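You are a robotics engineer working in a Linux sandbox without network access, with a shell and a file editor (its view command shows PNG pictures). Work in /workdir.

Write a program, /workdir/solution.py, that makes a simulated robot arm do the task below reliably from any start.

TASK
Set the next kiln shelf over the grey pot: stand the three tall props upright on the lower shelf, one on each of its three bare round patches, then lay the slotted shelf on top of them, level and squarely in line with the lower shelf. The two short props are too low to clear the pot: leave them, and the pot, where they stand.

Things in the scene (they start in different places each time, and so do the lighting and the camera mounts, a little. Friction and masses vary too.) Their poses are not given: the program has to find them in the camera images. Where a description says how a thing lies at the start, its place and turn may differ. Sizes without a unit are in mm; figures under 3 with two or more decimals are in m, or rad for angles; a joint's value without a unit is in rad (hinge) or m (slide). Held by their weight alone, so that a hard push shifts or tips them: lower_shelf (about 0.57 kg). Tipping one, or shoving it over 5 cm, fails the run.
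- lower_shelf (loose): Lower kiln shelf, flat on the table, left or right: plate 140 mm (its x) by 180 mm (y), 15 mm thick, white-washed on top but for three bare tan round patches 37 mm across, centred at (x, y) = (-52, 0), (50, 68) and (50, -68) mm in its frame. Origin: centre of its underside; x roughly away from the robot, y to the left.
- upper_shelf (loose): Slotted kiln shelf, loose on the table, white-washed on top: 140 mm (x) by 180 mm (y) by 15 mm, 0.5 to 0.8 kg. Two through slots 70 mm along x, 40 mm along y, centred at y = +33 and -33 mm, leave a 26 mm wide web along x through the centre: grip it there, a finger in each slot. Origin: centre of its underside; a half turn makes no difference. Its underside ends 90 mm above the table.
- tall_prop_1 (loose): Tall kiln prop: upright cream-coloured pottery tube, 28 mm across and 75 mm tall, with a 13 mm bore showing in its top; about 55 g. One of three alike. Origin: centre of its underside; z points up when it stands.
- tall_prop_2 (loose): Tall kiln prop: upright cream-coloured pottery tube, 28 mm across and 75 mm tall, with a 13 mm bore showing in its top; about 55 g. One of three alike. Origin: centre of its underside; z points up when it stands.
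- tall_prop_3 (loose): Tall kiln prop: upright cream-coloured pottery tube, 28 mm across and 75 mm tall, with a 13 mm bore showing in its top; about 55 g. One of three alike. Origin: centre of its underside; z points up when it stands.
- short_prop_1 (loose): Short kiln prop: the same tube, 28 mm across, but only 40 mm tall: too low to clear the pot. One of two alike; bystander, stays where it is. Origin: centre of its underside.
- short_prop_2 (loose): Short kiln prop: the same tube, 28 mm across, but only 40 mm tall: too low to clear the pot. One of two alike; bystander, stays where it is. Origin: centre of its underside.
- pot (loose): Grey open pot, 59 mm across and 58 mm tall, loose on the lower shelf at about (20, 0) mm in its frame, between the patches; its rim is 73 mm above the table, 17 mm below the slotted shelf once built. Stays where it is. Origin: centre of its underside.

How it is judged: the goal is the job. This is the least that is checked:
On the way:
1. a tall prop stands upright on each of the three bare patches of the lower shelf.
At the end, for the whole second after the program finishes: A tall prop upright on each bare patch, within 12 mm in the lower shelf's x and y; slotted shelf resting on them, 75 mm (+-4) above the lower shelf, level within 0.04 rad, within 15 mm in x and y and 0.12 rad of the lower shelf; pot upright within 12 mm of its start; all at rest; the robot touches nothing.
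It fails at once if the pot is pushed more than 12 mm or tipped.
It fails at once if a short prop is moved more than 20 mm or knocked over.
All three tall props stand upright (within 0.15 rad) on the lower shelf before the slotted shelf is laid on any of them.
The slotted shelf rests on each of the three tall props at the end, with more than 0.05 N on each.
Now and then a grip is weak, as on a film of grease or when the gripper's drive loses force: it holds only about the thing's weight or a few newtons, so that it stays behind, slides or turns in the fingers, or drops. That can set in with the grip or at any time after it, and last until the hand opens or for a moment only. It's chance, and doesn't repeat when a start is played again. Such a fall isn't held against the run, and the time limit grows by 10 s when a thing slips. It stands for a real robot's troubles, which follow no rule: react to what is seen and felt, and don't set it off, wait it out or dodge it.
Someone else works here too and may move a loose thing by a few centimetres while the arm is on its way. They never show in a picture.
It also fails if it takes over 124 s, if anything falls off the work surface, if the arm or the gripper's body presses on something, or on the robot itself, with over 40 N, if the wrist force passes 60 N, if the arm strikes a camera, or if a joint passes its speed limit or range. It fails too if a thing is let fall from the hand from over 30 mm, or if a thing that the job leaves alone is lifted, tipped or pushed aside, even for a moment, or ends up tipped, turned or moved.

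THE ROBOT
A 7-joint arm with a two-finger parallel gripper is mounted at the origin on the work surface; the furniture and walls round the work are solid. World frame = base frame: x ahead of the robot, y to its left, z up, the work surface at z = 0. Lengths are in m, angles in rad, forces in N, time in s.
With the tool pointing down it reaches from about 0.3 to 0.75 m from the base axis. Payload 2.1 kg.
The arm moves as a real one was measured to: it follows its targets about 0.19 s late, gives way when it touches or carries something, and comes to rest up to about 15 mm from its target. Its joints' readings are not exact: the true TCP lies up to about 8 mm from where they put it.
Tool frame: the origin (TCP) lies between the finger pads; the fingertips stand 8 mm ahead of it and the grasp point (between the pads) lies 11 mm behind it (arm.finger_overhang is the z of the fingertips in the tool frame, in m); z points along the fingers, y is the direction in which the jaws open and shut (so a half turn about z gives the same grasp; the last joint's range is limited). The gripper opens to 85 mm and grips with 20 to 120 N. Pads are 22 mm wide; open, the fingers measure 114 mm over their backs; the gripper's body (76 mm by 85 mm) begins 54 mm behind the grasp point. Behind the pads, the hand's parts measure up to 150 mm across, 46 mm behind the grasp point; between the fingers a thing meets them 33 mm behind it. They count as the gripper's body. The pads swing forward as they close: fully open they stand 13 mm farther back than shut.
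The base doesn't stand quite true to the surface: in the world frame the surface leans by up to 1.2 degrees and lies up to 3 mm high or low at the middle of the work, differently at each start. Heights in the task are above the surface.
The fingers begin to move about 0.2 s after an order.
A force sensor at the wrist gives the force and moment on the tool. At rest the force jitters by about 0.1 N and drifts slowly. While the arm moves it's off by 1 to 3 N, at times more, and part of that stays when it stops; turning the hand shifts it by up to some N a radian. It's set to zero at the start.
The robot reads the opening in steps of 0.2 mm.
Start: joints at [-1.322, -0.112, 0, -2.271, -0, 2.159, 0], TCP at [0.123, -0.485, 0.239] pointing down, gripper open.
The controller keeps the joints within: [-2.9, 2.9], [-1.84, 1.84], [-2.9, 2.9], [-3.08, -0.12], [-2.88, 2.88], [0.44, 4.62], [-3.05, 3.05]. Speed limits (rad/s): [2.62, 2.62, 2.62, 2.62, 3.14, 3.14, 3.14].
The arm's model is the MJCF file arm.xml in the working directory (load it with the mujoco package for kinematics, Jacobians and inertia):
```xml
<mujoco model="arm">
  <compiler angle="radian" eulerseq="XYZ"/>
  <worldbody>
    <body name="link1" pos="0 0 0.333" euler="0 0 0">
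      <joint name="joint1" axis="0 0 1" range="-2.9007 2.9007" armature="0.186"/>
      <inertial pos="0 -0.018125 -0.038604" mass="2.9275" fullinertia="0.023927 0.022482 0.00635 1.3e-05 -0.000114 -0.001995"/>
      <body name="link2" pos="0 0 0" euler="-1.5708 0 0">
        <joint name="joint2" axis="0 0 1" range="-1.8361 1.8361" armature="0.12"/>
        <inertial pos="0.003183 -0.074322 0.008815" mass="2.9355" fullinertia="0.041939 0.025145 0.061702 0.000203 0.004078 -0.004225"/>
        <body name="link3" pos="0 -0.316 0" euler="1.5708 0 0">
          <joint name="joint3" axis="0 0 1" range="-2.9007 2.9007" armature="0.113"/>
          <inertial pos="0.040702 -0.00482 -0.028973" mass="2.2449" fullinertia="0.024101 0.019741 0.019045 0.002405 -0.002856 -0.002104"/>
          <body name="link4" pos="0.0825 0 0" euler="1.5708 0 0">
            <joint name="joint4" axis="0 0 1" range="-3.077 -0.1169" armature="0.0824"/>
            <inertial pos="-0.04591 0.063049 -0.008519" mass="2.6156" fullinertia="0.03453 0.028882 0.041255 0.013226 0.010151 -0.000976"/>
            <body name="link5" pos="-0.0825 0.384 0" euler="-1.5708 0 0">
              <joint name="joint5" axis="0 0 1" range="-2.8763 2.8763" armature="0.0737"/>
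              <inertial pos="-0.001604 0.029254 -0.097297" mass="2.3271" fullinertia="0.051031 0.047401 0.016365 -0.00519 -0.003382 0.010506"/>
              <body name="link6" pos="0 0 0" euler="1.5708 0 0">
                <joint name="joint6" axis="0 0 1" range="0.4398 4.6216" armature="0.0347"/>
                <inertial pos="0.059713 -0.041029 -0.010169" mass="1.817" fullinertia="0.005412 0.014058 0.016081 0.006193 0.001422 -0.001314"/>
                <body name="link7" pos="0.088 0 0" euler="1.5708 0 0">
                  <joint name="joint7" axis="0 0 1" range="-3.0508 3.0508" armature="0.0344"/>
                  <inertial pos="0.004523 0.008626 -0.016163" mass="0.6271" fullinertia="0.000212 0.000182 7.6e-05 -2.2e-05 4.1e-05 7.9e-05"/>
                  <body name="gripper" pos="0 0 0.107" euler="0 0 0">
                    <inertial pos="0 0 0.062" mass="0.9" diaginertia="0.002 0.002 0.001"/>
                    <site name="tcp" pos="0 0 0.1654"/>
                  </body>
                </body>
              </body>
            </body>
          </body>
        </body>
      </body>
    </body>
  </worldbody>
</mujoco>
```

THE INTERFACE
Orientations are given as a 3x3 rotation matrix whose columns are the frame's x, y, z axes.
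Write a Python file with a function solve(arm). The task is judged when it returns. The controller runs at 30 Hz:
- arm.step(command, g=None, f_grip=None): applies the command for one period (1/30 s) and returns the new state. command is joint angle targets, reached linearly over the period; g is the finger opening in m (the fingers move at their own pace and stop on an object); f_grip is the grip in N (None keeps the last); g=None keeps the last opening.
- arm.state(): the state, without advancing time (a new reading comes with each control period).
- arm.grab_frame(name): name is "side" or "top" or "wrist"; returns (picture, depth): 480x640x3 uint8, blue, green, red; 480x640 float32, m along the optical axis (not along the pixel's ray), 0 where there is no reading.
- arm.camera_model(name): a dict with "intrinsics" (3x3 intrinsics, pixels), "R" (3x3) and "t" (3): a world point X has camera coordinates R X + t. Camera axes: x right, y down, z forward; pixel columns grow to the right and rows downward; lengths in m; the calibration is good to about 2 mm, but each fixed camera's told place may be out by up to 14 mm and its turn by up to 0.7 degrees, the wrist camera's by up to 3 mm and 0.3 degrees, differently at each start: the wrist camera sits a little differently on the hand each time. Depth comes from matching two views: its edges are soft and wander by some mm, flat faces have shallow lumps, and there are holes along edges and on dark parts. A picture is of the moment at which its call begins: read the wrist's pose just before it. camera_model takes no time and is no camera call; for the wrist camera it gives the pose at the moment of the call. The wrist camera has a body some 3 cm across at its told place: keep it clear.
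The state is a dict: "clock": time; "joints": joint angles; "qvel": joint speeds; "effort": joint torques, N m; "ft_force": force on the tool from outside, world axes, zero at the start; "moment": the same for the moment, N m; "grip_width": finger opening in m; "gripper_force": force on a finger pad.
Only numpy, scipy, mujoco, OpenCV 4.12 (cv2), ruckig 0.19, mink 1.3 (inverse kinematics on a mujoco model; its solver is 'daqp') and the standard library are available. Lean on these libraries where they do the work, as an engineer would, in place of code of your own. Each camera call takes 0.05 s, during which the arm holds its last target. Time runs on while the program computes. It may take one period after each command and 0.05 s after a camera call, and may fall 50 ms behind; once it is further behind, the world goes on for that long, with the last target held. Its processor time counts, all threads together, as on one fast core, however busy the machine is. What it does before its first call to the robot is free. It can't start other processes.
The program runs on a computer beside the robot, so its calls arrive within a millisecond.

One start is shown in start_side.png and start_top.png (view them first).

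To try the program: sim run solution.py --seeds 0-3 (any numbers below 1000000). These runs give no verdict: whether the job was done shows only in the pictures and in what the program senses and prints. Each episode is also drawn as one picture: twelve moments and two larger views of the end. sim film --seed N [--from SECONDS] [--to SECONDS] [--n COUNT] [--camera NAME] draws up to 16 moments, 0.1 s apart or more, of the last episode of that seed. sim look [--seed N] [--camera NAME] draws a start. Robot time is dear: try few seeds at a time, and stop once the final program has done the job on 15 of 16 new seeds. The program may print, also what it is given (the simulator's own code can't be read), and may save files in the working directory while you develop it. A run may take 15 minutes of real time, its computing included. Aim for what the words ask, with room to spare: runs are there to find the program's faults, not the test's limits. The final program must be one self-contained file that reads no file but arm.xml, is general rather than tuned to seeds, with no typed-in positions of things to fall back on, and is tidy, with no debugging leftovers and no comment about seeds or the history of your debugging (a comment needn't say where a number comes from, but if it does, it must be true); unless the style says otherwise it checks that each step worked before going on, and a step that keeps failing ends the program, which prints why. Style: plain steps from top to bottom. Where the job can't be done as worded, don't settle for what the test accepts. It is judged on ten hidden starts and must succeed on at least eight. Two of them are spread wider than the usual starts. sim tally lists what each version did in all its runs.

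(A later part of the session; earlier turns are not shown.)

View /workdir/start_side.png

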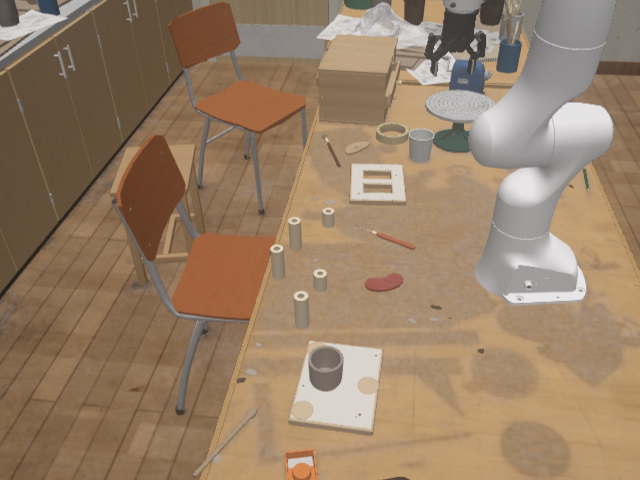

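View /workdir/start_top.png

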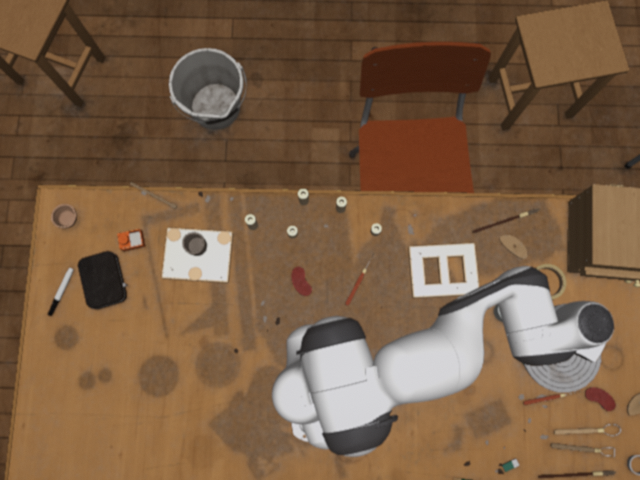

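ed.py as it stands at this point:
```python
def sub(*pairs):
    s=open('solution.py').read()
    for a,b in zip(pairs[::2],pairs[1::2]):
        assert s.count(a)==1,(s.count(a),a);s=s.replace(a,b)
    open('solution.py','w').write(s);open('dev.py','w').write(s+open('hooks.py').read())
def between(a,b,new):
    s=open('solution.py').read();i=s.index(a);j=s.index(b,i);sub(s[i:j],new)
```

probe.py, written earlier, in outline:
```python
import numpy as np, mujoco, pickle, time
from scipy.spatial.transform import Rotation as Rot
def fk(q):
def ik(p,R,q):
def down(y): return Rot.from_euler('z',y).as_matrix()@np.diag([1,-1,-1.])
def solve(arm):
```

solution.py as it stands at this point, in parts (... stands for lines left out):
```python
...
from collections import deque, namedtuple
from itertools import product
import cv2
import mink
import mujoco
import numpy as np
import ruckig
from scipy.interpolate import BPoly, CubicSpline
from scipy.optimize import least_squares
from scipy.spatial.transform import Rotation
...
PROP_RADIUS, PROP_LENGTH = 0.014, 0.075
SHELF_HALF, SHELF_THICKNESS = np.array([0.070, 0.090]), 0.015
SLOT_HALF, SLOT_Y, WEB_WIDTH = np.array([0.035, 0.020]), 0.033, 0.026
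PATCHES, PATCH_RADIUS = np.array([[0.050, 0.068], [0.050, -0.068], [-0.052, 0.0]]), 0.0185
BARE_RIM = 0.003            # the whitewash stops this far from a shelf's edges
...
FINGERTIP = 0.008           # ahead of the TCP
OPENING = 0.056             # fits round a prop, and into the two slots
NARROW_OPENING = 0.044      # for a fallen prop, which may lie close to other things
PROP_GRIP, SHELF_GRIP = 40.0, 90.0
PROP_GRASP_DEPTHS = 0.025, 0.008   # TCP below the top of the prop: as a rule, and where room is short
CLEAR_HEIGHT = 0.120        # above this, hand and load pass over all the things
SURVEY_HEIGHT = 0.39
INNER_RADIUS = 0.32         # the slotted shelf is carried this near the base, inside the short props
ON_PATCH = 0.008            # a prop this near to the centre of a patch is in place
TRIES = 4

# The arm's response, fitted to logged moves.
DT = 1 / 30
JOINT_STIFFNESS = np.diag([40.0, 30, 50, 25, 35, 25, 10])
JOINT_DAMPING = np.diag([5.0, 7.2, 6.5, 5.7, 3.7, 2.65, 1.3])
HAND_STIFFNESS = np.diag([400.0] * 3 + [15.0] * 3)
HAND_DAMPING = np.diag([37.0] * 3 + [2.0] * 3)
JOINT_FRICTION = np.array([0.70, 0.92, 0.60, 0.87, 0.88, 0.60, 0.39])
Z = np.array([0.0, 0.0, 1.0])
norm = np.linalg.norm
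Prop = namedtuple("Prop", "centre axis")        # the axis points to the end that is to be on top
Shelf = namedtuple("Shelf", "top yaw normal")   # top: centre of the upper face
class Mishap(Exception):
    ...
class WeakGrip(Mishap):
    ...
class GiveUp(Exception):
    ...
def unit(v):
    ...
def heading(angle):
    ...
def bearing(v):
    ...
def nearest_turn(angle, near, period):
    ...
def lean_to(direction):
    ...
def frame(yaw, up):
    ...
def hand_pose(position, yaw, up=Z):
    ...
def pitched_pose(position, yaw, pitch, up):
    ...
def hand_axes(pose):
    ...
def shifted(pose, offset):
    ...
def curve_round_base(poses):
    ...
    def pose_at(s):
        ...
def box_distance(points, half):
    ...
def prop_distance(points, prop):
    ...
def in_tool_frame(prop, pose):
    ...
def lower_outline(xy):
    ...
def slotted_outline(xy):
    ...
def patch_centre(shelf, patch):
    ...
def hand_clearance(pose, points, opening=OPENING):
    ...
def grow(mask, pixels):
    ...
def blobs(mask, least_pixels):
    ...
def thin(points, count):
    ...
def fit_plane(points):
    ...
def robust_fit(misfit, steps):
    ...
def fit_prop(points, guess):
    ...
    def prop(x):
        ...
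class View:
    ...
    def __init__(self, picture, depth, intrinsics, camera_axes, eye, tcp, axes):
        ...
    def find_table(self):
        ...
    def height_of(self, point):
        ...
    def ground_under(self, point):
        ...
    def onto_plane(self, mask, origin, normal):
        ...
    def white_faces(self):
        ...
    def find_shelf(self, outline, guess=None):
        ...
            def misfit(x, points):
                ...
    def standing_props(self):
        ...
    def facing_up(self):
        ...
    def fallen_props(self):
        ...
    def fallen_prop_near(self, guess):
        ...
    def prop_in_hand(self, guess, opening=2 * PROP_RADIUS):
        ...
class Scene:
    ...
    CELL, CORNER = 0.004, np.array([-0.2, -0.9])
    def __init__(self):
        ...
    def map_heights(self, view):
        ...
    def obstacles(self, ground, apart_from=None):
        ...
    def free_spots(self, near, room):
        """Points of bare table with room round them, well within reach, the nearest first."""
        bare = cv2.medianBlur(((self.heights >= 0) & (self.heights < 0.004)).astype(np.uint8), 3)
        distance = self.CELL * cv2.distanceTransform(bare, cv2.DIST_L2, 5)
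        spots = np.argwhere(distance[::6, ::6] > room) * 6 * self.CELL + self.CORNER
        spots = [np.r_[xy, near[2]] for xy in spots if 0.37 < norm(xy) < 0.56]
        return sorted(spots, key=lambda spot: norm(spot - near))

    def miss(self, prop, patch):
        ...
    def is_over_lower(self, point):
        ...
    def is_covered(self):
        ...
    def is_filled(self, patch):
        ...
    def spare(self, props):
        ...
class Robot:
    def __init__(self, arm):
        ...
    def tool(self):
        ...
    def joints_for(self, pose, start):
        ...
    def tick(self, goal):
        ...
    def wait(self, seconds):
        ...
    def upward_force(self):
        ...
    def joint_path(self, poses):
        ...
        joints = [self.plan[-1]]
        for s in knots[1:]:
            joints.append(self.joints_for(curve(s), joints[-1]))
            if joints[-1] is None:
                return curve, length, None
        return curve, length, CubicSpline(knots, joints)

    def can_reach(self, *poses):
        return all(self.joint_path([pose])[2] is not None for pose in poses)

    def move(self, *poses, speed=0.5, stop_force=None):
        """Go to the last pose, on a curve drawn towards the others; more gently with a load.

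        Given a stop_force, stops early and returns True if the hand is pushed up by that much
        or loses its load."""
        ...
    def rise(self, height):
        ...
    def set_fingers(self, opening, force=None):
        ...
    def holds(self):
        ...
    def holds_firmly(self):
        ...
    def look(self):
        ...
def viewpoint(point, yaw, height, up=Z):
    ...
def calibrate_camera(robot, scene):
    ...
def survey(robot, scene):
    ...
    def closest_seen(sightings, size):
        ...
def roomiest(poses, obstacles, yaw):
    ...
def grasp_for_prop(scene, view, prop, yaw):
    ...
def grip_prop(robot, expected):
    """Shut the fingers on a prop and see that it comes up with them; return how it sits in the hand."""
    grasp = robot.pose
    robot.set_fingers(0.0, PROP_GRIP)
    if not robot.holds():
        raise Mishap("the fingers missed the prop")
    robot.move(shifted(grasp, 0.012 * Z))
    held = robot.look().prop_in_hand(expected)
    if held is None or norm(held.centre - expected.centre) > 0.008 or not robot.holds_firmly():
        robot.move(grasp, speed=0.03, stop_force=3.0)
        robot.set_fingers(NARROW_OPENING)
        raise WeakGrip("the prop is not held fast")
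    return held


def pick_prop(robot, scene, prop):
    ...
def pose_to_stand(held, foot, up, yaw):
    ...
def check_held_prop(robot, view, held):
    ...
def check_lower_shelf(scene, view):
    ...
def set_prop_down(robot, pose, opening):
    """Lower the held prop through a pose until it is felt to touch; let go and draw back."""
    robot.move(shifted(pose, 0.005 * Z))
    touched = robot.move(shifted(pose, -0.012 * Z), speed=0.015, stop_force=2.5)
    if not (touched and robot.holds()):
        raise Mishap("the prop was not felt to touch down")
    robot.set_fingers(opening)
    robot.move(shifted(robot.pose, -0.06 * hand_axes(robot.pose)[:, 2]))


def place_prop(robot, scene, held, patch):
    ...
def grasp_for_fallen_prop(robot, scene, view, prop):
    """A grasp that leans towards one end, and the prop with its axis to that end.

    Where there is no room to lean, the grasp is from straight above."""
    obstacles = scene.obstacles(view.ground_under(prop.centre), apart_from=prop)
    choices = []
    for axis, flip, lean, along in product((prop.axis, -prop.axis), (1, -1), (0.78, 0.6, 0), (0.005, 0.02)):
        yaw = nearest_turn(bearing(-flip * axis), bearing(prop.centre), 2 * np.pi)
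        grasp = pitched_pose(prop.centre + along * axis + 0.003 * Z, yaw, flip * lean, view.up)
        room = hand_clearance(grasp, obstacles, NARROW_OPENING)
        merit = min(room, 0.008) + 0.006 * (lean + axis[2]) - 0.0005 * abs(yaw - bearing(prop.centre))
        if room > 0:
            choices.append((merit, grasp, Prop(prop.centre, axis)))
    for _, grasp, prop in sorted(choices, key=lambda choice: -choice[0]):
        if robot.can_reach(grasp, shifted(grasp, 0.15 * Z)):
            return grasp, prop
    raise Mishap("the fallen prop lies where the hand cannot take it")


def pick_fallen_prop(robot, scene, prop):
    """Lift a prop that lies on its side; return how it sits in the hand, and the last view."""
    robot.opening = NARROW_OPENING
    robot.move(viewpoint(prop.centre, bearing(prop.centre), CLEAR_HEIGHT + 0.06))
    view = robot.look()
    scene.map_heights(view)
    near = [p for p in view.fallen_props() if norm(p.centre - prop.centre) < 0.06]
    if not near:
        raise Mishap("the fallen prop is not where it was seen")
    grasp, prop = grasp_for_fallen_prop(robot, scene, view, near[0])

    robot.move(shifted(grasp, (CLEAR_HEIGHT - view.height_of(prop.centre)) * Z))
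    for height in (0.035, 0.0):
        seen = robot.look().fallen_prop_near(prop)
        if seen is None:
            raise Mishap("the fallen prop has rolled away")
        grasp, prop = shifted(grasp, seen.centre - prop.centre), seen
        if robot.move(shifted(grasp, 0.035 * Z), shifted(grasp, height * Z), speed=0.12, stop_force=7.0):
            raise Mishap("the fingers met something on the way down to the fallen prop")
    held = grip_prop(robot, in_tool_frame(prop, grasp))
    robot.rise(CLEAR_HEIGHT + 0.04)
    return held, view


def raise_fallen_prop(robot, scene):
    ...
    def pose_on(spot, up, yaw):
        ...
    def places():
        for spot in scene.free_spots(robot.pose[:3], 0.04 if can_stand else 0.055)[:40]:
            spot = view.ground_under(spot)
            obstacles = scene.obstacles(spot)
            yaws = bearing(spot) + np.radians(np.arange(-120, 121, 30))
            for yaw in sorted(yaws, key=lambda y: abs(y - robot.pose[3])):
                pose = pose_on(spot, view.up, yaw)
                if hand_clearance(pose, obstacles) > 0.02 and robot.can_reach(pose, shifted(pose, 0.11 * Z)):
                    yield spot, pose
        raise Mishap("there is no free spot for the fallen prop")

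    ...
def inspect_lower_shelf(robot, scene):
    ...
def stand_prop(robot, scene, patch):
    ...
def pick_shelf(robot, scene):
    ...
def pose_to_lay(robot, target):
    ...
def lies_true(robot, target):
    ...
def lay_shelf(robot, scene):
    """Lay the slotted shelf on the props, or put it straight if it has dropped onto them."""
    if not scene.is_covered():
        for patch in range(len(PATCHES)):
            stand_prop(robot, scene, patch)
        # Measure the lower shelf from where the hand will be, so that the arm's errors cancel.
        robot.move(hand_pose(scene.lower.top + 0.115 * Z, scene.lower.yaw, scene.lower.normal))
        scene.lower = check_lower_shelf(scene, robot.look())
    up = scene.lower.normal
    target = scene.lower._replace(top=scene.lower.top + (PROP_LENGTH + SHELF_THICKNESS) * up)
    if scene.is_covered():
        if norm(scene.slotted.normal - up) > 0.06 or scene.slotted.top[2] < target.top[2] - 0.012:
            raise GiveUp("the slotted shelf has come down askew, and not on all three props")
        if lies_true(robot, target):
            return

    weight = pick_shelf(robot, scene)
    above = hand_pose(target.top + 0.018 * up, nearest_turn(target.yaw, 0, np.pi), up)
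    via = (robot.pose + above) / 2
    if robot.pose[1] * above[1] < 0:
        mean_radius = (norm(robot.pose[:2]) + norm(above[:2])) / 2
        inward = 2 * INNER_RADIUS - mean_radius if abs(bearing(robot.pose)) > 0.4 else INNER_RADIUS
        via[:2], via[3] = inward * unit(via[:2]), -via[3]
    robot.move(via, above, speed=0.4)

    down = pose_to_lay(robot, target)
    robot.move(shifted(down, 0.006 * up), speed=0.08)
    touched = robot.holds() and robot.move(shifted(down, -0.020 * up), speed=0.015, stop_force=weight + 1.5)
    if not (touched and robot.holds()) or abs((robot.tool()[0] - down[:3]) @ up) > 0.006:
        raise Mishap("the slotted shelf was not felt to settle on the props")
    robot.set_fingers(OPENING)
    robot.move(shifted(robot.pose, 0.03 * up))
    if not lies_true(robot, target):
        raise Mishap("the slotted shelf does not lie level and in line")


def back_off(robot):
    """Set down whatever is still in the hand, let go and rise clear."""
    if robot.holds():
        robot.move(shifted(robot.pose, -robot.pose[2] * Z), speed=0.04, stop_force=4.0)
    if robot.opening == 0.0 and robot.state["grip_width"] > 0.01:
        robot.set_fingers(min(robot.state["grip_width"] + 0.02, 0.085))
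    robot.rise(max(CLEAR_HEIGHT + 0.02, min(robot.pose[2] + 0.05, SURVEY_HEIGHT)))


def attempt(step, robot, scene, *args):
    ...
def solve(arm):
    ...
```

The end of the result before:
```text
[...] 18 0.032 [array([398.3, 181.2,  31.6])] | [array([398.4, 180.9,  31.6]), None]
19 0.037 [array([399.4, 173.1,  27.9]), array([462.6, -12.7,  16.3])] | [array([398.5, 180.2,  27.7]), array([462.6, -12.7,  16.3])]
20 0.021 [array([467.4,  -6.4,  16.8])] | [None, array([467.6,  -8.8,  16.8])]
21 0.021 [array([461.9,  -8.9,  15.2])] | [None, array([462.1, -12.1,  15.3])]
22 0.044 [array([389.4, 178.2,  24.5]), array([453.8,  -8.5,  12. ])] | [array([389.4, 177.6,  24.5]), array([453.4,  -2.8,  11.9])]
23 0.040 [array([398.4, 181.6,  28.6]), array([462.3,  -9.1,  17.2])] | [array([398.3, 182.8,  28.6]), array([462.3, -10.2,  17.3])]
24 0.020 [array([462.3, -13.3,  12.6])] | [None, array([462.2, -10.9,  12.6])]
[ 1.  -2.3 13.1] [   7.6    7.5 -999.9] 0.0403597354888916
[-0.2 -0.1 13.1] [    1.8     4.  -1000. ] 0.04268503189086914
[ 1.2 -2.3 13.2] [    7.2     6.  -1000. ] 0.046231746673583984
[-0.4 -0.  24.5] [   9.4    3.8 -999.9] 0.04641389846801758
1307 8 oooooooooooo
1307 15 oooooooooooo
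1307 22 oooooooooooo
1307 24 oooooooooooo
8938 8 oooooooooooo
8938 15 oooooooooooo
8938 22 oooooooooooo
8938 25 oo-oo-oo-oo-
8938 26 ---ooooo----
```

```bash
cd /workdir; python3 - <<'E'
from ed import *
sub('''        grasp, prop = shifted(grasp, seen.centre - prop.centre), seen
''','''        sideways = np.cross(prop.axis, np.cross(seen.centre - prop.centre, prop.axis))
        grasp, prop = shifted(grasp, sideways), Prop(prop.centre + sideways, prop.axis)
''',
'''    if held is None or norm(held.centre - expected.centre) > 0.008 or not robot.holds_firmly():''',
'''    came_up = held is not None and hand_axes(grasp)[2] @ (held.centre - expected.centre) > -0.006
    if not (came_up and robot.holds_firmly()):''')
E
cat > drop2.py <<'E'

_D={'n':0,'t':None,'prev':None}
_tk2=Robot.tick
def _tick2(s,g):
    if s.opening==0 and _D['prev']!=0:
        _D['n']+=1
        for n,dt in _PLAN:
            if n==_D['n'] or (n=='s' and s.grip_force==SHELF_GRIP and not _D.get('s')):
                _D['t']=s.state['clock']+dt;_D['s']=n=='s';print('DROP at',_D['t'])
    _D['prev']=o=s.opening
    if _D['t'] and 0<s.state['clock']-_D['t']<.3 and o==0:s.opening=.032
    _tk2(s,g);s.opening=o
Robot.tick=_tick2
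E
cat > dt.sh <<'E'
# seed plan
(cat dev.py drop2.py; echo "_PLAN=$2") > t$1.py; sim run t$1.py --seeds $1 | sed 's/array//g; s/  */ /g'
E
rm d/r*; sh dt.sh 4 "[(1,2.6),('s',3.5)]"; sh dt.sh 5 "[(3,3.0),('s',5.9)]"
```

```text
seed 4: ran (107.55 s, 0.12 s of it while the program computed)
 peaks (forces smoothed over 0.04 s; joint_speed as a share of its limit): {'wrist_N': 9.25, 'joint_speed': 0.52}
 printed:
 7.3 #5 inhand (([ 1.3, -2.8, 13. ]), ([ 0.4, -0.3, -1000. ])) w 55.9
 DROP at 10.433300000000001
 9.1 #6 inhand (([ 0.3, 0.1, 12.6]), ([ 5. , -3.7, -1000. ])) w 25.7
 11.7 s, stand_prop: the prop slipped from the hand
 22.4 #13 inhand (([ 2.8, -0. , 1.7]), ([ 701.6, -9.5, -712.5])) w 25.2
 28.1 #14 inhand (([ 5.6, 0.1, -1.3]), ([ 702.4, -8.8, -711.7])) w 25.2
 29.5 contact, left [ 1.4 -0.3 14. ] {'speed': 0.015, 'stop_force': 2.5}
 37.2 #17 inhand (([ 1. , -2.3, 12.9]), ([ 3.3, -1.3, -1000. ])) w 55.9
 39.0 #18 inhand (([ 0.5, -0. , 12.7]), ([ 5.1, 0.7, -1000. ])) w 25.7
 41.9 #19 inhand (([ 0.6, -0.1, 12.8]), ([ 4.8, -0.8, -1000. ])) w 25.7
 41.9 #19 lower_outline (([-6.7, 8.3, 0.1]), 9, ([-1.5, -4.1]))
 43.1 #20 inhand (([ 0.6, -0.2, 12.7]), ([ 2.6, 8.1, -1000. ])) w 25.7
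 43.1 #20 lower_outline (([-2.3, 1.9, 0.2]), 4, ([ 2.6, -3.2]))
 44.6 contact, left [ 0.3 0.8 11.7] {'speed': 0.015, 'stop_force': 2.5}
 47.2 #21 lower_outline (([ 1.3, -1.7, -0.4]), 2, ([3.3, 2.6]))
 47.2 miss [ 1.4 134.7 121.5]
 51.0 #24 inhand (([ 1. , -2.1, 12.9]), ([ 3.7, 1.4, -1000. ])) w 55.9
 52.8 #25 inhand (([ 0.2, -0. , 12.7]), ([ 4.8, 1.9, -1000. ])) w 25.7
 56.0 #26 inhand (([ 0.3, -0. , 12.7]), ([ 3.2, 2.1, -1000. ])) w 25.7
 56.0 #26 lower_outline (([-0.3, 1.9, 1.8]), 0, ([-1.8, -5.9]))
 57.2 #27 inhand (([ 0.2, 0.1, 12.7]), ([ 8.1, -2. , -1000. ])) w 25.7
 57.2 #27 lower_outline (([-2.5, 3. , -0.1]), 4, ([ 1.7, -3.4]))
 58.7 contact, left [ 0.8 0.5 11.8] {'speed': 0.015, 'stop_force': 2.5}
 61.2 #28 lower_outline (([ 0.7, -2. , -1.9]), 0, ([1.3, 5.9]))
 61.2 miss [ 2.4 121.4 2.4]
 65.2 #31 inhand (([ 1.4, -2.4, 13. ]), ([ 2.4, 6. , -1000. ])) w 55.9
 67.0 #32 inhand (([ 0.1, -0.2, 12.7]), ([ 8.2, 4.8, -1000. ])) w 25.7
 70.0 #33 inhand (([ 0.3, -0.1, 12.7]), ([ 4.3, 2. , -1000. ])) w 25.7
 70.0 #33 lower_outline (([-0.8, 1.8, -0.7]), 1, ([ 1.8, -1.7]))
 71.3 #34 inhand (([ 0.3, 0. , 12.7]), ([ 5.2, 0.4, -1000. ])) w 25.7
 71.3 #34 lower_outline (([-2.2, 2.8, 0.5]), 5, ([ 1.4, -5.7]))
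 72.7 contact, left [ 0.4 0.9 11.7] {'speed': 0.015, 'stop_force': 2.5}
 75.8 #35 lower_outline (([ 0.7, -1.8, 0.7]), -3, ([-1.8, 1.8]))
 75.8 miss [1.5 3.2 2.2]
 76.8 #36 lower_outline (([-1.8, 2.3, 0.9]), 6, ([ 1.1, -4.4]))
 78.8 #37 slotted_outline (([ 0.1, 7.5, -7.6]), 13, ([17.2, -5.8]))
 80.1 #38 slotted_outline (([2.7, 4.8, 1.2]), 7, ([-6.7, -4.3]))
 DROP at 84.85
 82.8 #39 slotted_outline (([-1.5, 1. , 9.7]), 2, ([ 5.2, -4. ]))
 87.0 #40 slotted_outline None
 87.0 s, lay_shelf: the slotted shelf slipped from the hand
 92.4 #43 lower_outline (([-5.4, 6.6, -0.5]), 14, ([ 3.4, -1.4]))
 92.4 miss [2. 2.5 2.8]
 93.4 #44 lower_outline (([-1.9, 2.6, 1.1]), 3, ([ 0.5, -5. ]))
 94.8 #45 slotted_outline (([-1.1, 6.5, -0.8]), 14, ([ 3.9, -6. ]))
 96.4 #46 slotted_outline (([0.4, 5.3, 0.5]), 5, ([-4.9, -6.1]))
 99.0 #47 slotted_outline (([-2.1, -0.1, 12.5]), 1, ([ 3.8, -3.2]))
 102.1 #48 slotted_outline (([-0.3, 0.3, 4.2]), 3, ([-1. , 13.8]))
 104.0 contact, left [ 1. 1.5 20.2] {'speed': 0.015, 'stop_force': np.float64(8.938445108150418)}
 106.1 #49 slotted_outline (([ 2.5, -0.2, 0.1]), -4, ([-0.6, 1.1]))
 Done: the slotted shelf lies level on the three tall props.
 tag 3024 cam [ 1.5 0.5 -3.4] end 106.1
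seed 4 drawn, picture: /workdir/pics/film_19_4.png
1 run
seed 5: ran (65.77 s, 0.07 s of it while the program computed)
 peaks (forces smoothed over 0.04 s; joint_speed as a share of its limit): {'wrist_N': 3.8, 'joint_speed': 0.46}
 printed:
 8.2 #6 inhand (([ 0.9, -3.4, 12.8]), ([ 6.1, 8.7, -999.9])) w 55.9
 10.0 #7 inhand (([ 0.3, -0.2, 12.6]), ([ 0.7, -6.8, -1000. ])) w 25.7
 13.1 #8 inhand (([ 0.3, -0.2, 12.6]), ([ 4.2, -3.7, -1000. ])) w 25.7
 13.1 #8 lower_outline (([ 5.4, 9.8, -1.6]), 11, ([-2.8, -0.3]))
 13.8 #9 inhand (([ 0.4, -0.2, 12.6]), ([ 6., -4., -1000.])) w 25.7
 13.8 #9 lower_outline (([0.2, 0.3, 0.2]), -1, ([-0.2, 0.4]))
 15.1 #10 inhand (([ 0.2, -0.2, 12.7]), ([ 1.8, -9.4, -1000. ])) w 25.7
 15.1 #10 lower_outline (([1.3, 3.1, 0.2]), 6, ([-1.7, -3.1]))
 16.6 contact, left [ 0.7 0.5 11.7] {'speed': 0.015, 'stop_force': 2.5}
 19.2 #11 lower_outline (([-0.8, -1.3, 1.1]), 1, ([-0.9, 0.7]))
 19.2 miss [134.5 1.8 120.9]
 23.0 #14 inhand (([ 1.9, -2.6, 12.9]), ([ 5.2, -0.2, -1000. ])) w 55.9
 24.8 #15 inhand (([ 0. , -0.6, 12.8]), ([ -3.1, -1.8, -1000. ])) w 25.7
 27.8 #16 inhand (([ 0.1, -0.2, 12.8]), ([ -0.2, -1.7, -1000. ])) w 25.7
 27.8 #16 lower_outline (([ 0.7, 0.1, -0.6]), 1, ([ 0.5, -3. ]))
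 29.1 #17 inhand (([ 0. , -0.5, 12.7]), ([ -2.1, -0.7, -1000. ])) w 25.7
 29.1 #17 lower_outline (([1.7, 3. , 0.3]), 1, ([-3.6, -2.7]))
 30.5 contact, left [ 1.1 -0.1 11.7] {'speed': 0.015, 'stop_force': 2.5}
 33.1 #18 lower_outline (([-0.7, -0.4, 0.5]), -4, ([-0.8, 3.1]))
 33.1 miss [122.5 2. 1.9]
 37.2 #21 inhand (([ 0.7, -2.4, 12.9]), ([ 4.3, 5.4, -1000. ])) w 55.9
 DROP at 40.6667
 39.0 #22 inhand (([ 0.1, -0.3, 12.8]), ([ 0.1, -0.3, -1000. ])) w 25.7
 42.2 s, stand_prop: the prop slipped from the hand
 48.7 #26 lower_outline (([ 4.8, 8.6, -0.5]), 10, ([-2.9, -0.7]))
 48.7 miss [122.2 2. 1.8]
 55.4 #30 inhand (([ 2.2, -0.1, 2.6]), ([ 702.3, -3.1, -711.9])) w 25.2
 61.4 #31 inhand (([ 4.9, -0.1, -0.2]), ([ 703.7, -1.5, -710.5])) w 25.2
 62.8 contact, left [ 1.8 -0.8 14.2] {'speed': 0.015, 'stop_force': 2.5}
 64.4 s, stand_prop: a move is out of the arm's reach
 64.4 s, stand_prop: a move is out of the arm's reach
 64.4 s, stand_prop: a move is out of the arm's reach
 Stopped: stand_prop failed 4 times, the last time because a move is out of the arm's reach.
 tag 4929 cam [ 3. 1.2 -2.1] end 64.4
seed 5 drawn, picture: /workdir/pics/film_20_5.png
1 run
```

```bash
cd /workdir; sim film --seed 5 --from 50 --to 65 --n 12 --camera side; python3 - <<'E'
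import pickle,numpy as np
from probe import fk
np.set_printoptions(precision=2,suppress=True,linewidth=170)
for t,a,b in((4929,49,65),(3024,17,35)):
  for g,s,o in pickle.load(open(f'd/L{t}.pk','rb'))[::20]:
    if a<s['clock']<b:print('%.1f'%s['clock'],s['joints'],fk(s['joints'])[0],fk(s['joints'])[1][:,2])
E
cp $(ls -t pics/part* | head -1) pics/a.png
```

View /workdir/pics/a.png

```text
picture: /workdir/pics/part_1_5.png
49.4 [-0.32  0.05  0.   -2.21 -0.01  2.26 -0.21] [ 0.51 -0.17  0.19] [-0.01 -0.   -1.  ]
50.1 [-0.15  0.02  0.   -2.28 -0.    2.3   0.  ] [ 0.51 -0.08  0.18] [-0. -0. -1.]
50.8 [ 0.03  0.07  0.   -2.32 -0.52  2.25 -0.28] [ 0.49 -0.07  0.15] [-0.06 -0.39 -0.92]
51.4 [ 0.21  0.23  0.   -2.27 -0.81  2.   -0.66] [ 0.47 -0.05  0.12] [-0.11 -0.69 -0.71]
52.1 [ 0.2   0.32 -0.   -2.25 -0.84  2.06 -0.6 ] [ 0.47 -0.06  0.08] [-0.11 -0.7  -0.71]
52.8 [ 0.19  0.4  -0.   -2.23 -0.87  2.09 -0.56] [ 0.47 -0.06  0.05] [-0.11 -0.7  -0.71]
53.5 [ 0.19  0.4  -0.   -2.23 -0.87  2.1  -0.55] [ 0.47 -0.06  0.05] [-0.11 -0.7  -0.71]
54.2 [ 0.19  0.48 -0.   -2.21 -0.9   2.14 -0.5 ] [ 0.47 -0.06  0.02] [-0.11 -0.7  -0.71]
54.9 [ 0.19  0.48 -0.   -2.21 -0.9   2.14 -0.5 ] [ 0.47 -0.06  0.02] [-0.11 -0.7  -0.71]
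55.6 [ 0.19  0.46 -0.   -2.22 -0.89  2.13 -0.51] [ 0.47 -0.06  0.03] [-0.11 -0.7  -0.71]
56.2 [ 0.21  0.23 -0.   -2.26 -0.8   1.99 -0.67] [ 0.47 -0.06  0.13] [-0.11 -0.7  -0.71]
56.9 [ 0.22  0.16 -0.   -2.26 -0.78  1.94 -0.72] [ 0.47 -0.06  0.16] [-0.11 -0.7  -0.71]
57.6 [ 0.2   0.05 -0.   -2.4  -0.84  2.08 -0.31] [ 0.46 -0.06  0.16] [-0.   -0.66 -0.75]
58.2 [ 0.14 -0.12 -0.   -2.62 -1.    2.31  0.38] [ 0.44 -0.06  0.15] [ 0.17 -0.6  -0.78]
58.9 [ 0.06 -0.26 -0.   -2.8  -1.26  2.52  1.15] [ 0.42 -0.06  0.15] [ 0.35 -0.53 -0.77]
59.6 [-0.04 -0.36 -0.   -2.92 -1.69  2.69  2.05] [ 0.4  -0.06  0.15] [ 0.51 -0.46 -0.73]
60.2 [-0.07 -0.37 -0.   -2.94 -1.82  2.71  2.3 ] [ 0.4  -0.06  0.15] [ 0.55 -0.44 -0.71]
60.9 [-0.01 -0.09 -0.   -2.87 -2.12  2.61  2.69] [ 0.4  -0.06  0.08] [ 0.55 -0.44 -0.71]
61.6 [ 0.    0.   -0.   -2.84 -2.19  2.57  2.79] [ 0.4  -0.06  0.05] [ 0.55 -0.44 -0.71]
62.3 [-0.    0.07 -0.   -2.82 -2.29  2.56  2.9 ] [ 0.4  -0.06  0.04] [ 0.56 -0.42 -0.72]
63.0 [-0.    0.09 -0.   -2.81 -2.3   2.55  2.92] [ 0.4  -0.06  0.03] [ 0.56 -0.42 -0.71]
63.6 [-0.    0.08 -0.   -2.82 -2.3   2.55  2.92] [ 0.4  -0.06  0.03] [ 0.56 -0.42 -0.72]
64.3 [ 0.06 -0.18 -0.   -2.97 -2.08  2.6   2.73] [ 0.36 -0.03  0.08] [ 0.56 -0.42 -0.72]
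17.2 [ 0.22  0.15 -0.   -2.12 -0.04  2.27 -0.04] [0.55 0.12 0.18] [ 0.01 -0.03 -1.  ]
17.9 [ 0.49  0.22  0.   -2.23 -0.83  2.15 -0.6 ] [0.51 0.12 0.13] [ 0.22 -0.59 -0.78]
18.6 [ 0.55  0.27  0.   -2.22 -0.92  2.06 -0.75] [0.5  0.12 0.12] [ 0.25 -0.67 -0.7 ]
19.3 [ 0.54  0.41  0.   -2.18 -0.97  2.12 -0.66] [0.51 0.12 0.07] [ 0.25 -0.67 -0.7 ]
20.0 [ 0.54  0.44  0.   -2.17 -0.99  2.13 -0.64] [0.51 0.12 0.05] [ 0.25 -0.67 -0.7 ]
20.7 [ 0.53  0.47  0.   -2.16 -1.    2.15 -0.62] [0.51 0.12 0.04] [ 0.25 -0.67 -0.7 ]
21.4 [ 0.53  0.52  0.   -2.14 -1.03  2.17 -0.58] [0.51 0.12 0.02] [ 0.25 -0.67 -0.7 ]
22.0 [ 0.53  0.51  0.   -2.15 -1.02  2.16 -0.59] [0.51 0.12 0.02] [ 0.25 -0.67 -0.7 ]
22.7 [ 0.53  0.48  0.   -2.16 -1.01  2.15 -0.61] [0.51 0.12 0.04] [ 0.25 -0.67 -0.7 ]
23.4 [ 0.56  0.21  0.   -2.2  -0.89  2.01 -0.81] [0.51 0.12 0.16] [ 0.25 -0.67 -0.7 ]
24.1 [ 0.55  0.19 -0.   -2.22 -0.9   2.03 -0.75] [0.5  0.12 0.16] [ 0.26 -0.66 -0.7 ]
24.7 [ 0.51  0.04 -0.   -2.44 -1.02  2.23 -0.03] [0.48 0.11 0.16] [ 0.37 -0.56 -0.74]
25.4 [ 0.43 -0.11 -0.   -2.64 -1.22  2.44  0.78] [0.46 0.1  0.15] [ 0.49 -0.44 -0.75]
26.1 [ 0.34 -0.24 -0.   -2.79 -1.54  2.62  1.68] [0.43 0.09 0.15] [ 0.6  -0.32 -0.73]
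26.7 [ 0.28 -0.29 -0.   -2.86 -1.79  2.7   2.27] [0.42 0.08 0.15] [ 0.66 -0.25 -0.71]
27.4 [ 0.3  -0.16 -0.   -2.82 -1.95  2.66  2.47] [0.42 0.08 0.11] [ 0.66 -0.25 -0.71]
28.1 [ 0.33  0.05 -0.   -2.77 -2.14  2.58  2.72] [0.42 0.08 0.06] [ 0.66 -0.25 -0.71]
28.8 [ 0.32  0.11 -0.   -2.74 -2.23  2.58  2.82] [0.42 0.08 0.04] [ 0.66 -0.23 -0.72]
29.4 [ 0.32  0.13 -0.   -2.74 -2.24  2.57  2.84] [0.42 0.08 0.04] [ 0.66 -0.23 -0.71]
30.1 [ 0.32  0.13 -0.   -2.74 -2.24  2.57  2.84] [0.42 0.08 0.04] [ 0.66 -0.23 -0.72]
30.8 [ 0.39 -0.11 -0.   -2.89 -2.04  2.6   2.67] [0.38 0.09 0.08] [ 0.66 -0.23 -0.72]
31.4 [ 0.38 -0.2  -0.   -2.91 -1.96  2.63  2.57] [0.38 0.1  0.1 ] [ 0.66 -0.23 -0.72]
32.1 [ 0.35 -0.38 -0.   -2.96 -1.75  2.68  2.3 ] [0.38 0.09 0.14] [ 0.66 -0.23 -0.72]
32.8 [ 0.25 -0.35 -0.   -2.91 -1.53  2.8   1.93] [0.4  0.09 0.14] [ 0.57 -0.2  -0.8 ]
33.5 [ 0.22 -0.28 -0.   -2.82 -0.67  2.81  0.91] [0.43 0.09 0.15] [ 0.36 -0.13 -0.92]
34.1 [ 0.22 -0.15 -0.   -2.59 -0.12  2.55  0.22] [0.45 0.09 0.16] [ 0.12 -0.04 -0.99]
34.8 [ 0.19 -0.06 -0.   -2.44 -0.    2.38  0.  ] [0.47 0.09 0.16] [ 0.  0. -1.]
```

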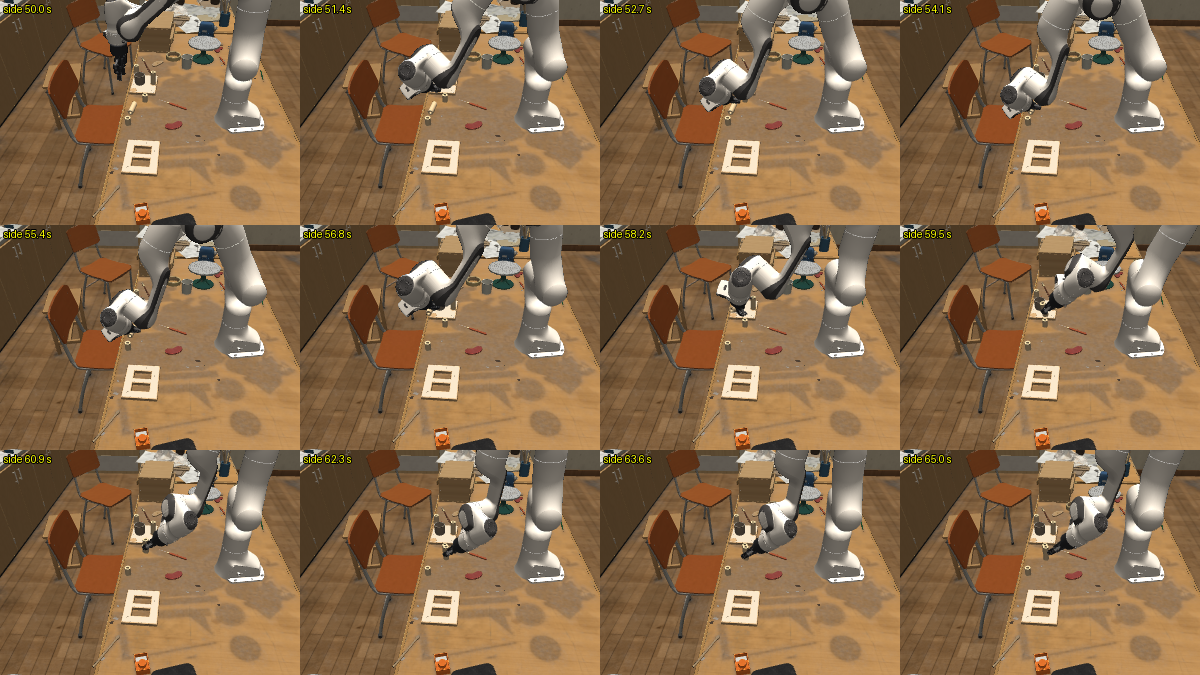

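```bash
cd /workdir; python3 - <<'E'
from ed import *
sub('''    def can_reach(self, *poses):
        return all(self.joint_path([pose])[2] is not None for pose in poses)
''','''    def can_come_down_to(self, pose):
        """Whether a pose can be reached from above, without leaning the wrist in towards the base."""
        if hand_axes(pose)[:, 2] @ heading(bearing(pose)) > 0.2:
            return False
        return all(self.joint_path([shifted(pose, h * Z)])[2] is not None for h in (0.0, 0.06, 0.15))
''',
"robot.can_reach(grasp, shifted(grasp, 0.15 * Z))","robot.can_come_down_to(grasp)",
"robot.can_reach(pose, shifted(pose, 0.11 * Z))","robot.can_come_down_to(pose)",
"shifted(robot.pose, -0.06 * hand_axes(robot.pose)[:, 2])","shifted(robot.pose, 0.06 * Z)",
"let go and draw back","let go and rise",
"INNER_RADIUS = 0.32 ","INNER_RADIUS = 0.33 ",
"if 0.37 < norm(xy)","if 0.36 < norm(xy)",
"np.arange(-120, 121, 30)","np.arange(-150, 151, 30)",
'''        mean_radius = (norm(robot.pose[:2]) + norm(above[:2])) / 2
        inward = 2 * INNER_RADIUS - mean_radius if abs(bearing(robot.pose)) > 0.4 else INNER_RADIUS
        via[:2], via[3] = inward * unit(via[:2]), -via[3]
''','''        # Cross the middle at the inner radius, with the shelf's narrow way pointing at the base.
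        beyond = [max(norm(pose[:2]) - INNER_RADIUS, 0.0) for pose in (robot.pose, above)]
        via[:2], via[3] = (INNER_RADIUS - np.sqrt(np.prod(beyond))) * unit(via[:2]), -via[3]
''',
"0.006 * (lean + axis[2]) - 0.0005 * abs(yaw - bearing(prop.centre))","0.006 * (lean + axis[2]) + 0.0005 * (flip - abs(yaw - bearing(grasp)))")
E
rm d/r*; (sh dt.sh 5 "[(3,3.0),('s',5.6)]" >o5; sh dt.sh 6 "[(2,3.7)]" >o6; sh dt.sh 7 "[(1,2.1),('s',4.0)]" >o7; sh dt.sh 8 "[(3,4.9)]" > o8); cat o5 o6 o7 o8 | grep -v "outline ((\|inhand.*\(1000\|999\)"
```

```text
seed 5: ran (97.03 s, 0.12 s of it while the program computed)
 peaks (forces smoothed over 0.04 s; joint_speed as a share of its limit): {'wrist_N': 8.88, 'joint_speed': 0.52}
 printed:
 16.6 contact, left [ 0.7 0.5 11.7] {'speed': 0.015, 'stop_force': 2.5}
 19.2 miss [133.8 2.2 120.9]
 30.5 contact, left [ 0.9 0. 11.7] {'speed': 0.015, 'stop_force': 2.5}
 33.1 miss [123. 2.1 1.9]
 DROP at 40.6667
 42.2 s, stand_prop: the prop slipped from the hand
 48.1 miss [122.5 1.7 2. ]
 55.7 #30 inhand (([-4. , 0.1, 0.9]), ([-705.5, 0.1, -708.7])) w 25.2
 60.8 #31 inhand (([-4. , -0.1, 1. ]), ([-702.2, 3.1, -712. ])) w 25.2
 62.2 contact, left [ 0.7 0.5 12.6] {'speed': 0.015, 'stop_force': 2.5}
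 75.5 contact, left [ 0.8 -0. 11.7] {'speed': 0.015, 'stop_force': 2.5}
 78.1 miss [3.1 1.8 2.4]
 DROP at 89.0667
 90.0 s, lay_shelf: the slotted shelf was not felt to settle on the props
 Done: the slotted shelf lies level on the three tall props.
 tag 4929 cam [ 3. 1.2 -2.1] end 95.6
seed 5 drawn, picture: /workdir/pics/film_21_5.png
1 run
seed 6: ran (72.06 s, 0.07 s of it while the program computed)
 peaks (forces smoothed over 0.04 s; joint_speed as a share of its limit): {'wrist_N': 9.39, 'joint_speed': 0.51}
 printed:
 15.8 contact, left [ 0.8 0.3 11.3] {'speed': 0.015, 'stop_force': 2.5}
 18.5 miss [ 1.8 134.4 120.9]
 DROP at 26.5667
 25.5 s, stand_prop: the prop is not held fast
 37.5 contact, left [ 0.2 1.4 11.3] {'speed': 0.015, 'stop_force': 2.5}
 40.0 miss [ 2.2 122.6 2.3]
 51.8 contact, left [ 0.7 0.4 11.3] {'speed': 0.015, 'stop_force': 2.5}
 55.1 miss [2.1 1.8 1.9]
 68.6 contact, left [ 0.7 1.6 19.6] {'speed': 0.015, 'stop_force': np.float64(9.208795459347584)}
 Done: the slotted shelf lies level on the three tall props.
 tag 686 cam [1.1 1.4 1.5] end 70.6
seed 6 drawn, picture: /workdir/pics/film_22_6.png
1 run
seed 7: stopped at 124.01 s: out of time (124.01 s)
 peaks (forces smoothed over 0.04 s; joint_speed as a share of its limit): {'wrist_N': 7.23, 'joint_speed': 0.53}
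 printed:
 DROP at 10.2167
 12.5 s, stand_prop: the prop slipped from the hand
 27.9 contact, left [ 1. -0.2 11.6] {'speed': 0.015, 'stop_force': 2.5}
 42.1 contact, left [ 0.6 0.7 11.6] {'speed': 0.015, 'stop_force': 2.5}
 58.4 contact, left [ 0.7 -0.5 11.7] {'speed': 0.015, 'stop_force': 2.5}
 61.1 miss [135.5 1.2 121.4]
 69.2 #31 inhand (([-3.9, 0.1, 0.8]), ([-703.3, -3.9, -710.8])) w 25.2
 74.5 #32 inhand (([-3.8, -0.3, 0.8]), ([-706. , 6.3, -708.2])) w 25.2
 76.0 contact, left [ 0.9 0.3 12.4] {'speed': 0.015, 'stop_force': 2.5}
 89.9 contact, left [ 0.8 0.1 11.8] {'speed': 0.015, 'stop_force': 2.5}
 92.4 miss [122.2 1.3 1.5]
 104.1 contact, left [ 0.6 -0.1 11.7] {'speed': 0.015, 'stop_force': 2.5}
 106.6 miss [3.4 1.6 1.5]
 DROP at 115.9
 117.7 #51 slotted_outline None
 117.7 s, lay_shelf: the slotted shelf slipped from the hand
 123.2 miss [3.3 1.2 2. ]
 tag 9175 cam [ 0.8 -0.5 -0.1] end 124.0
seed 7 drawn, picture: /workdir/pics/film_23_7.png
1 run
seed 8: ran (64.81 s, 0.07 s of it while the program computed)
 peaks (forces smoothed over 0.04 s; joint_speed as a share of its limit): {'wrist_N': 7.75, 'joint_speed': 0.52}; upsets: ['tall_prop_1 was moved 16 mm at 4.6 s']
 printed:
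 15.7 contact, left [ 0.3 0.4 11.9] {'speed': 0.015, 'stop_force': 2.5}
 18.3 miss [ 1.6 134.7 121.1]
 29.3 contact, left [ 0.7 0.1 12. ] {'speed': 0.015, 'stop_force': 2.5}
 31.9 miss [ 1.9 121.1 2.1]
 DROP at 41.3833
 41.9 contact, left [-0.7 -1.2 54.6] {'speed': 0.15, 'stop_force': 7.0}
 41.9 s, stand_prop: the prop slipped or met something on the way down
 48.0 miss [2.3 1.9 2.1]
 61.4 contact, left [ 0.5 1.2 20.4] {'speed': 0.015, 'stop_force': np.float64(7.786689716211686)}
 Done: the slotted shelf lies level on the three tall props.
 tag 7948 cam [-0.1 -0.5 -0.5] end 63.4
seed 8 drawn, picture: /workdir/pics/film_24_8.png
1 run
```

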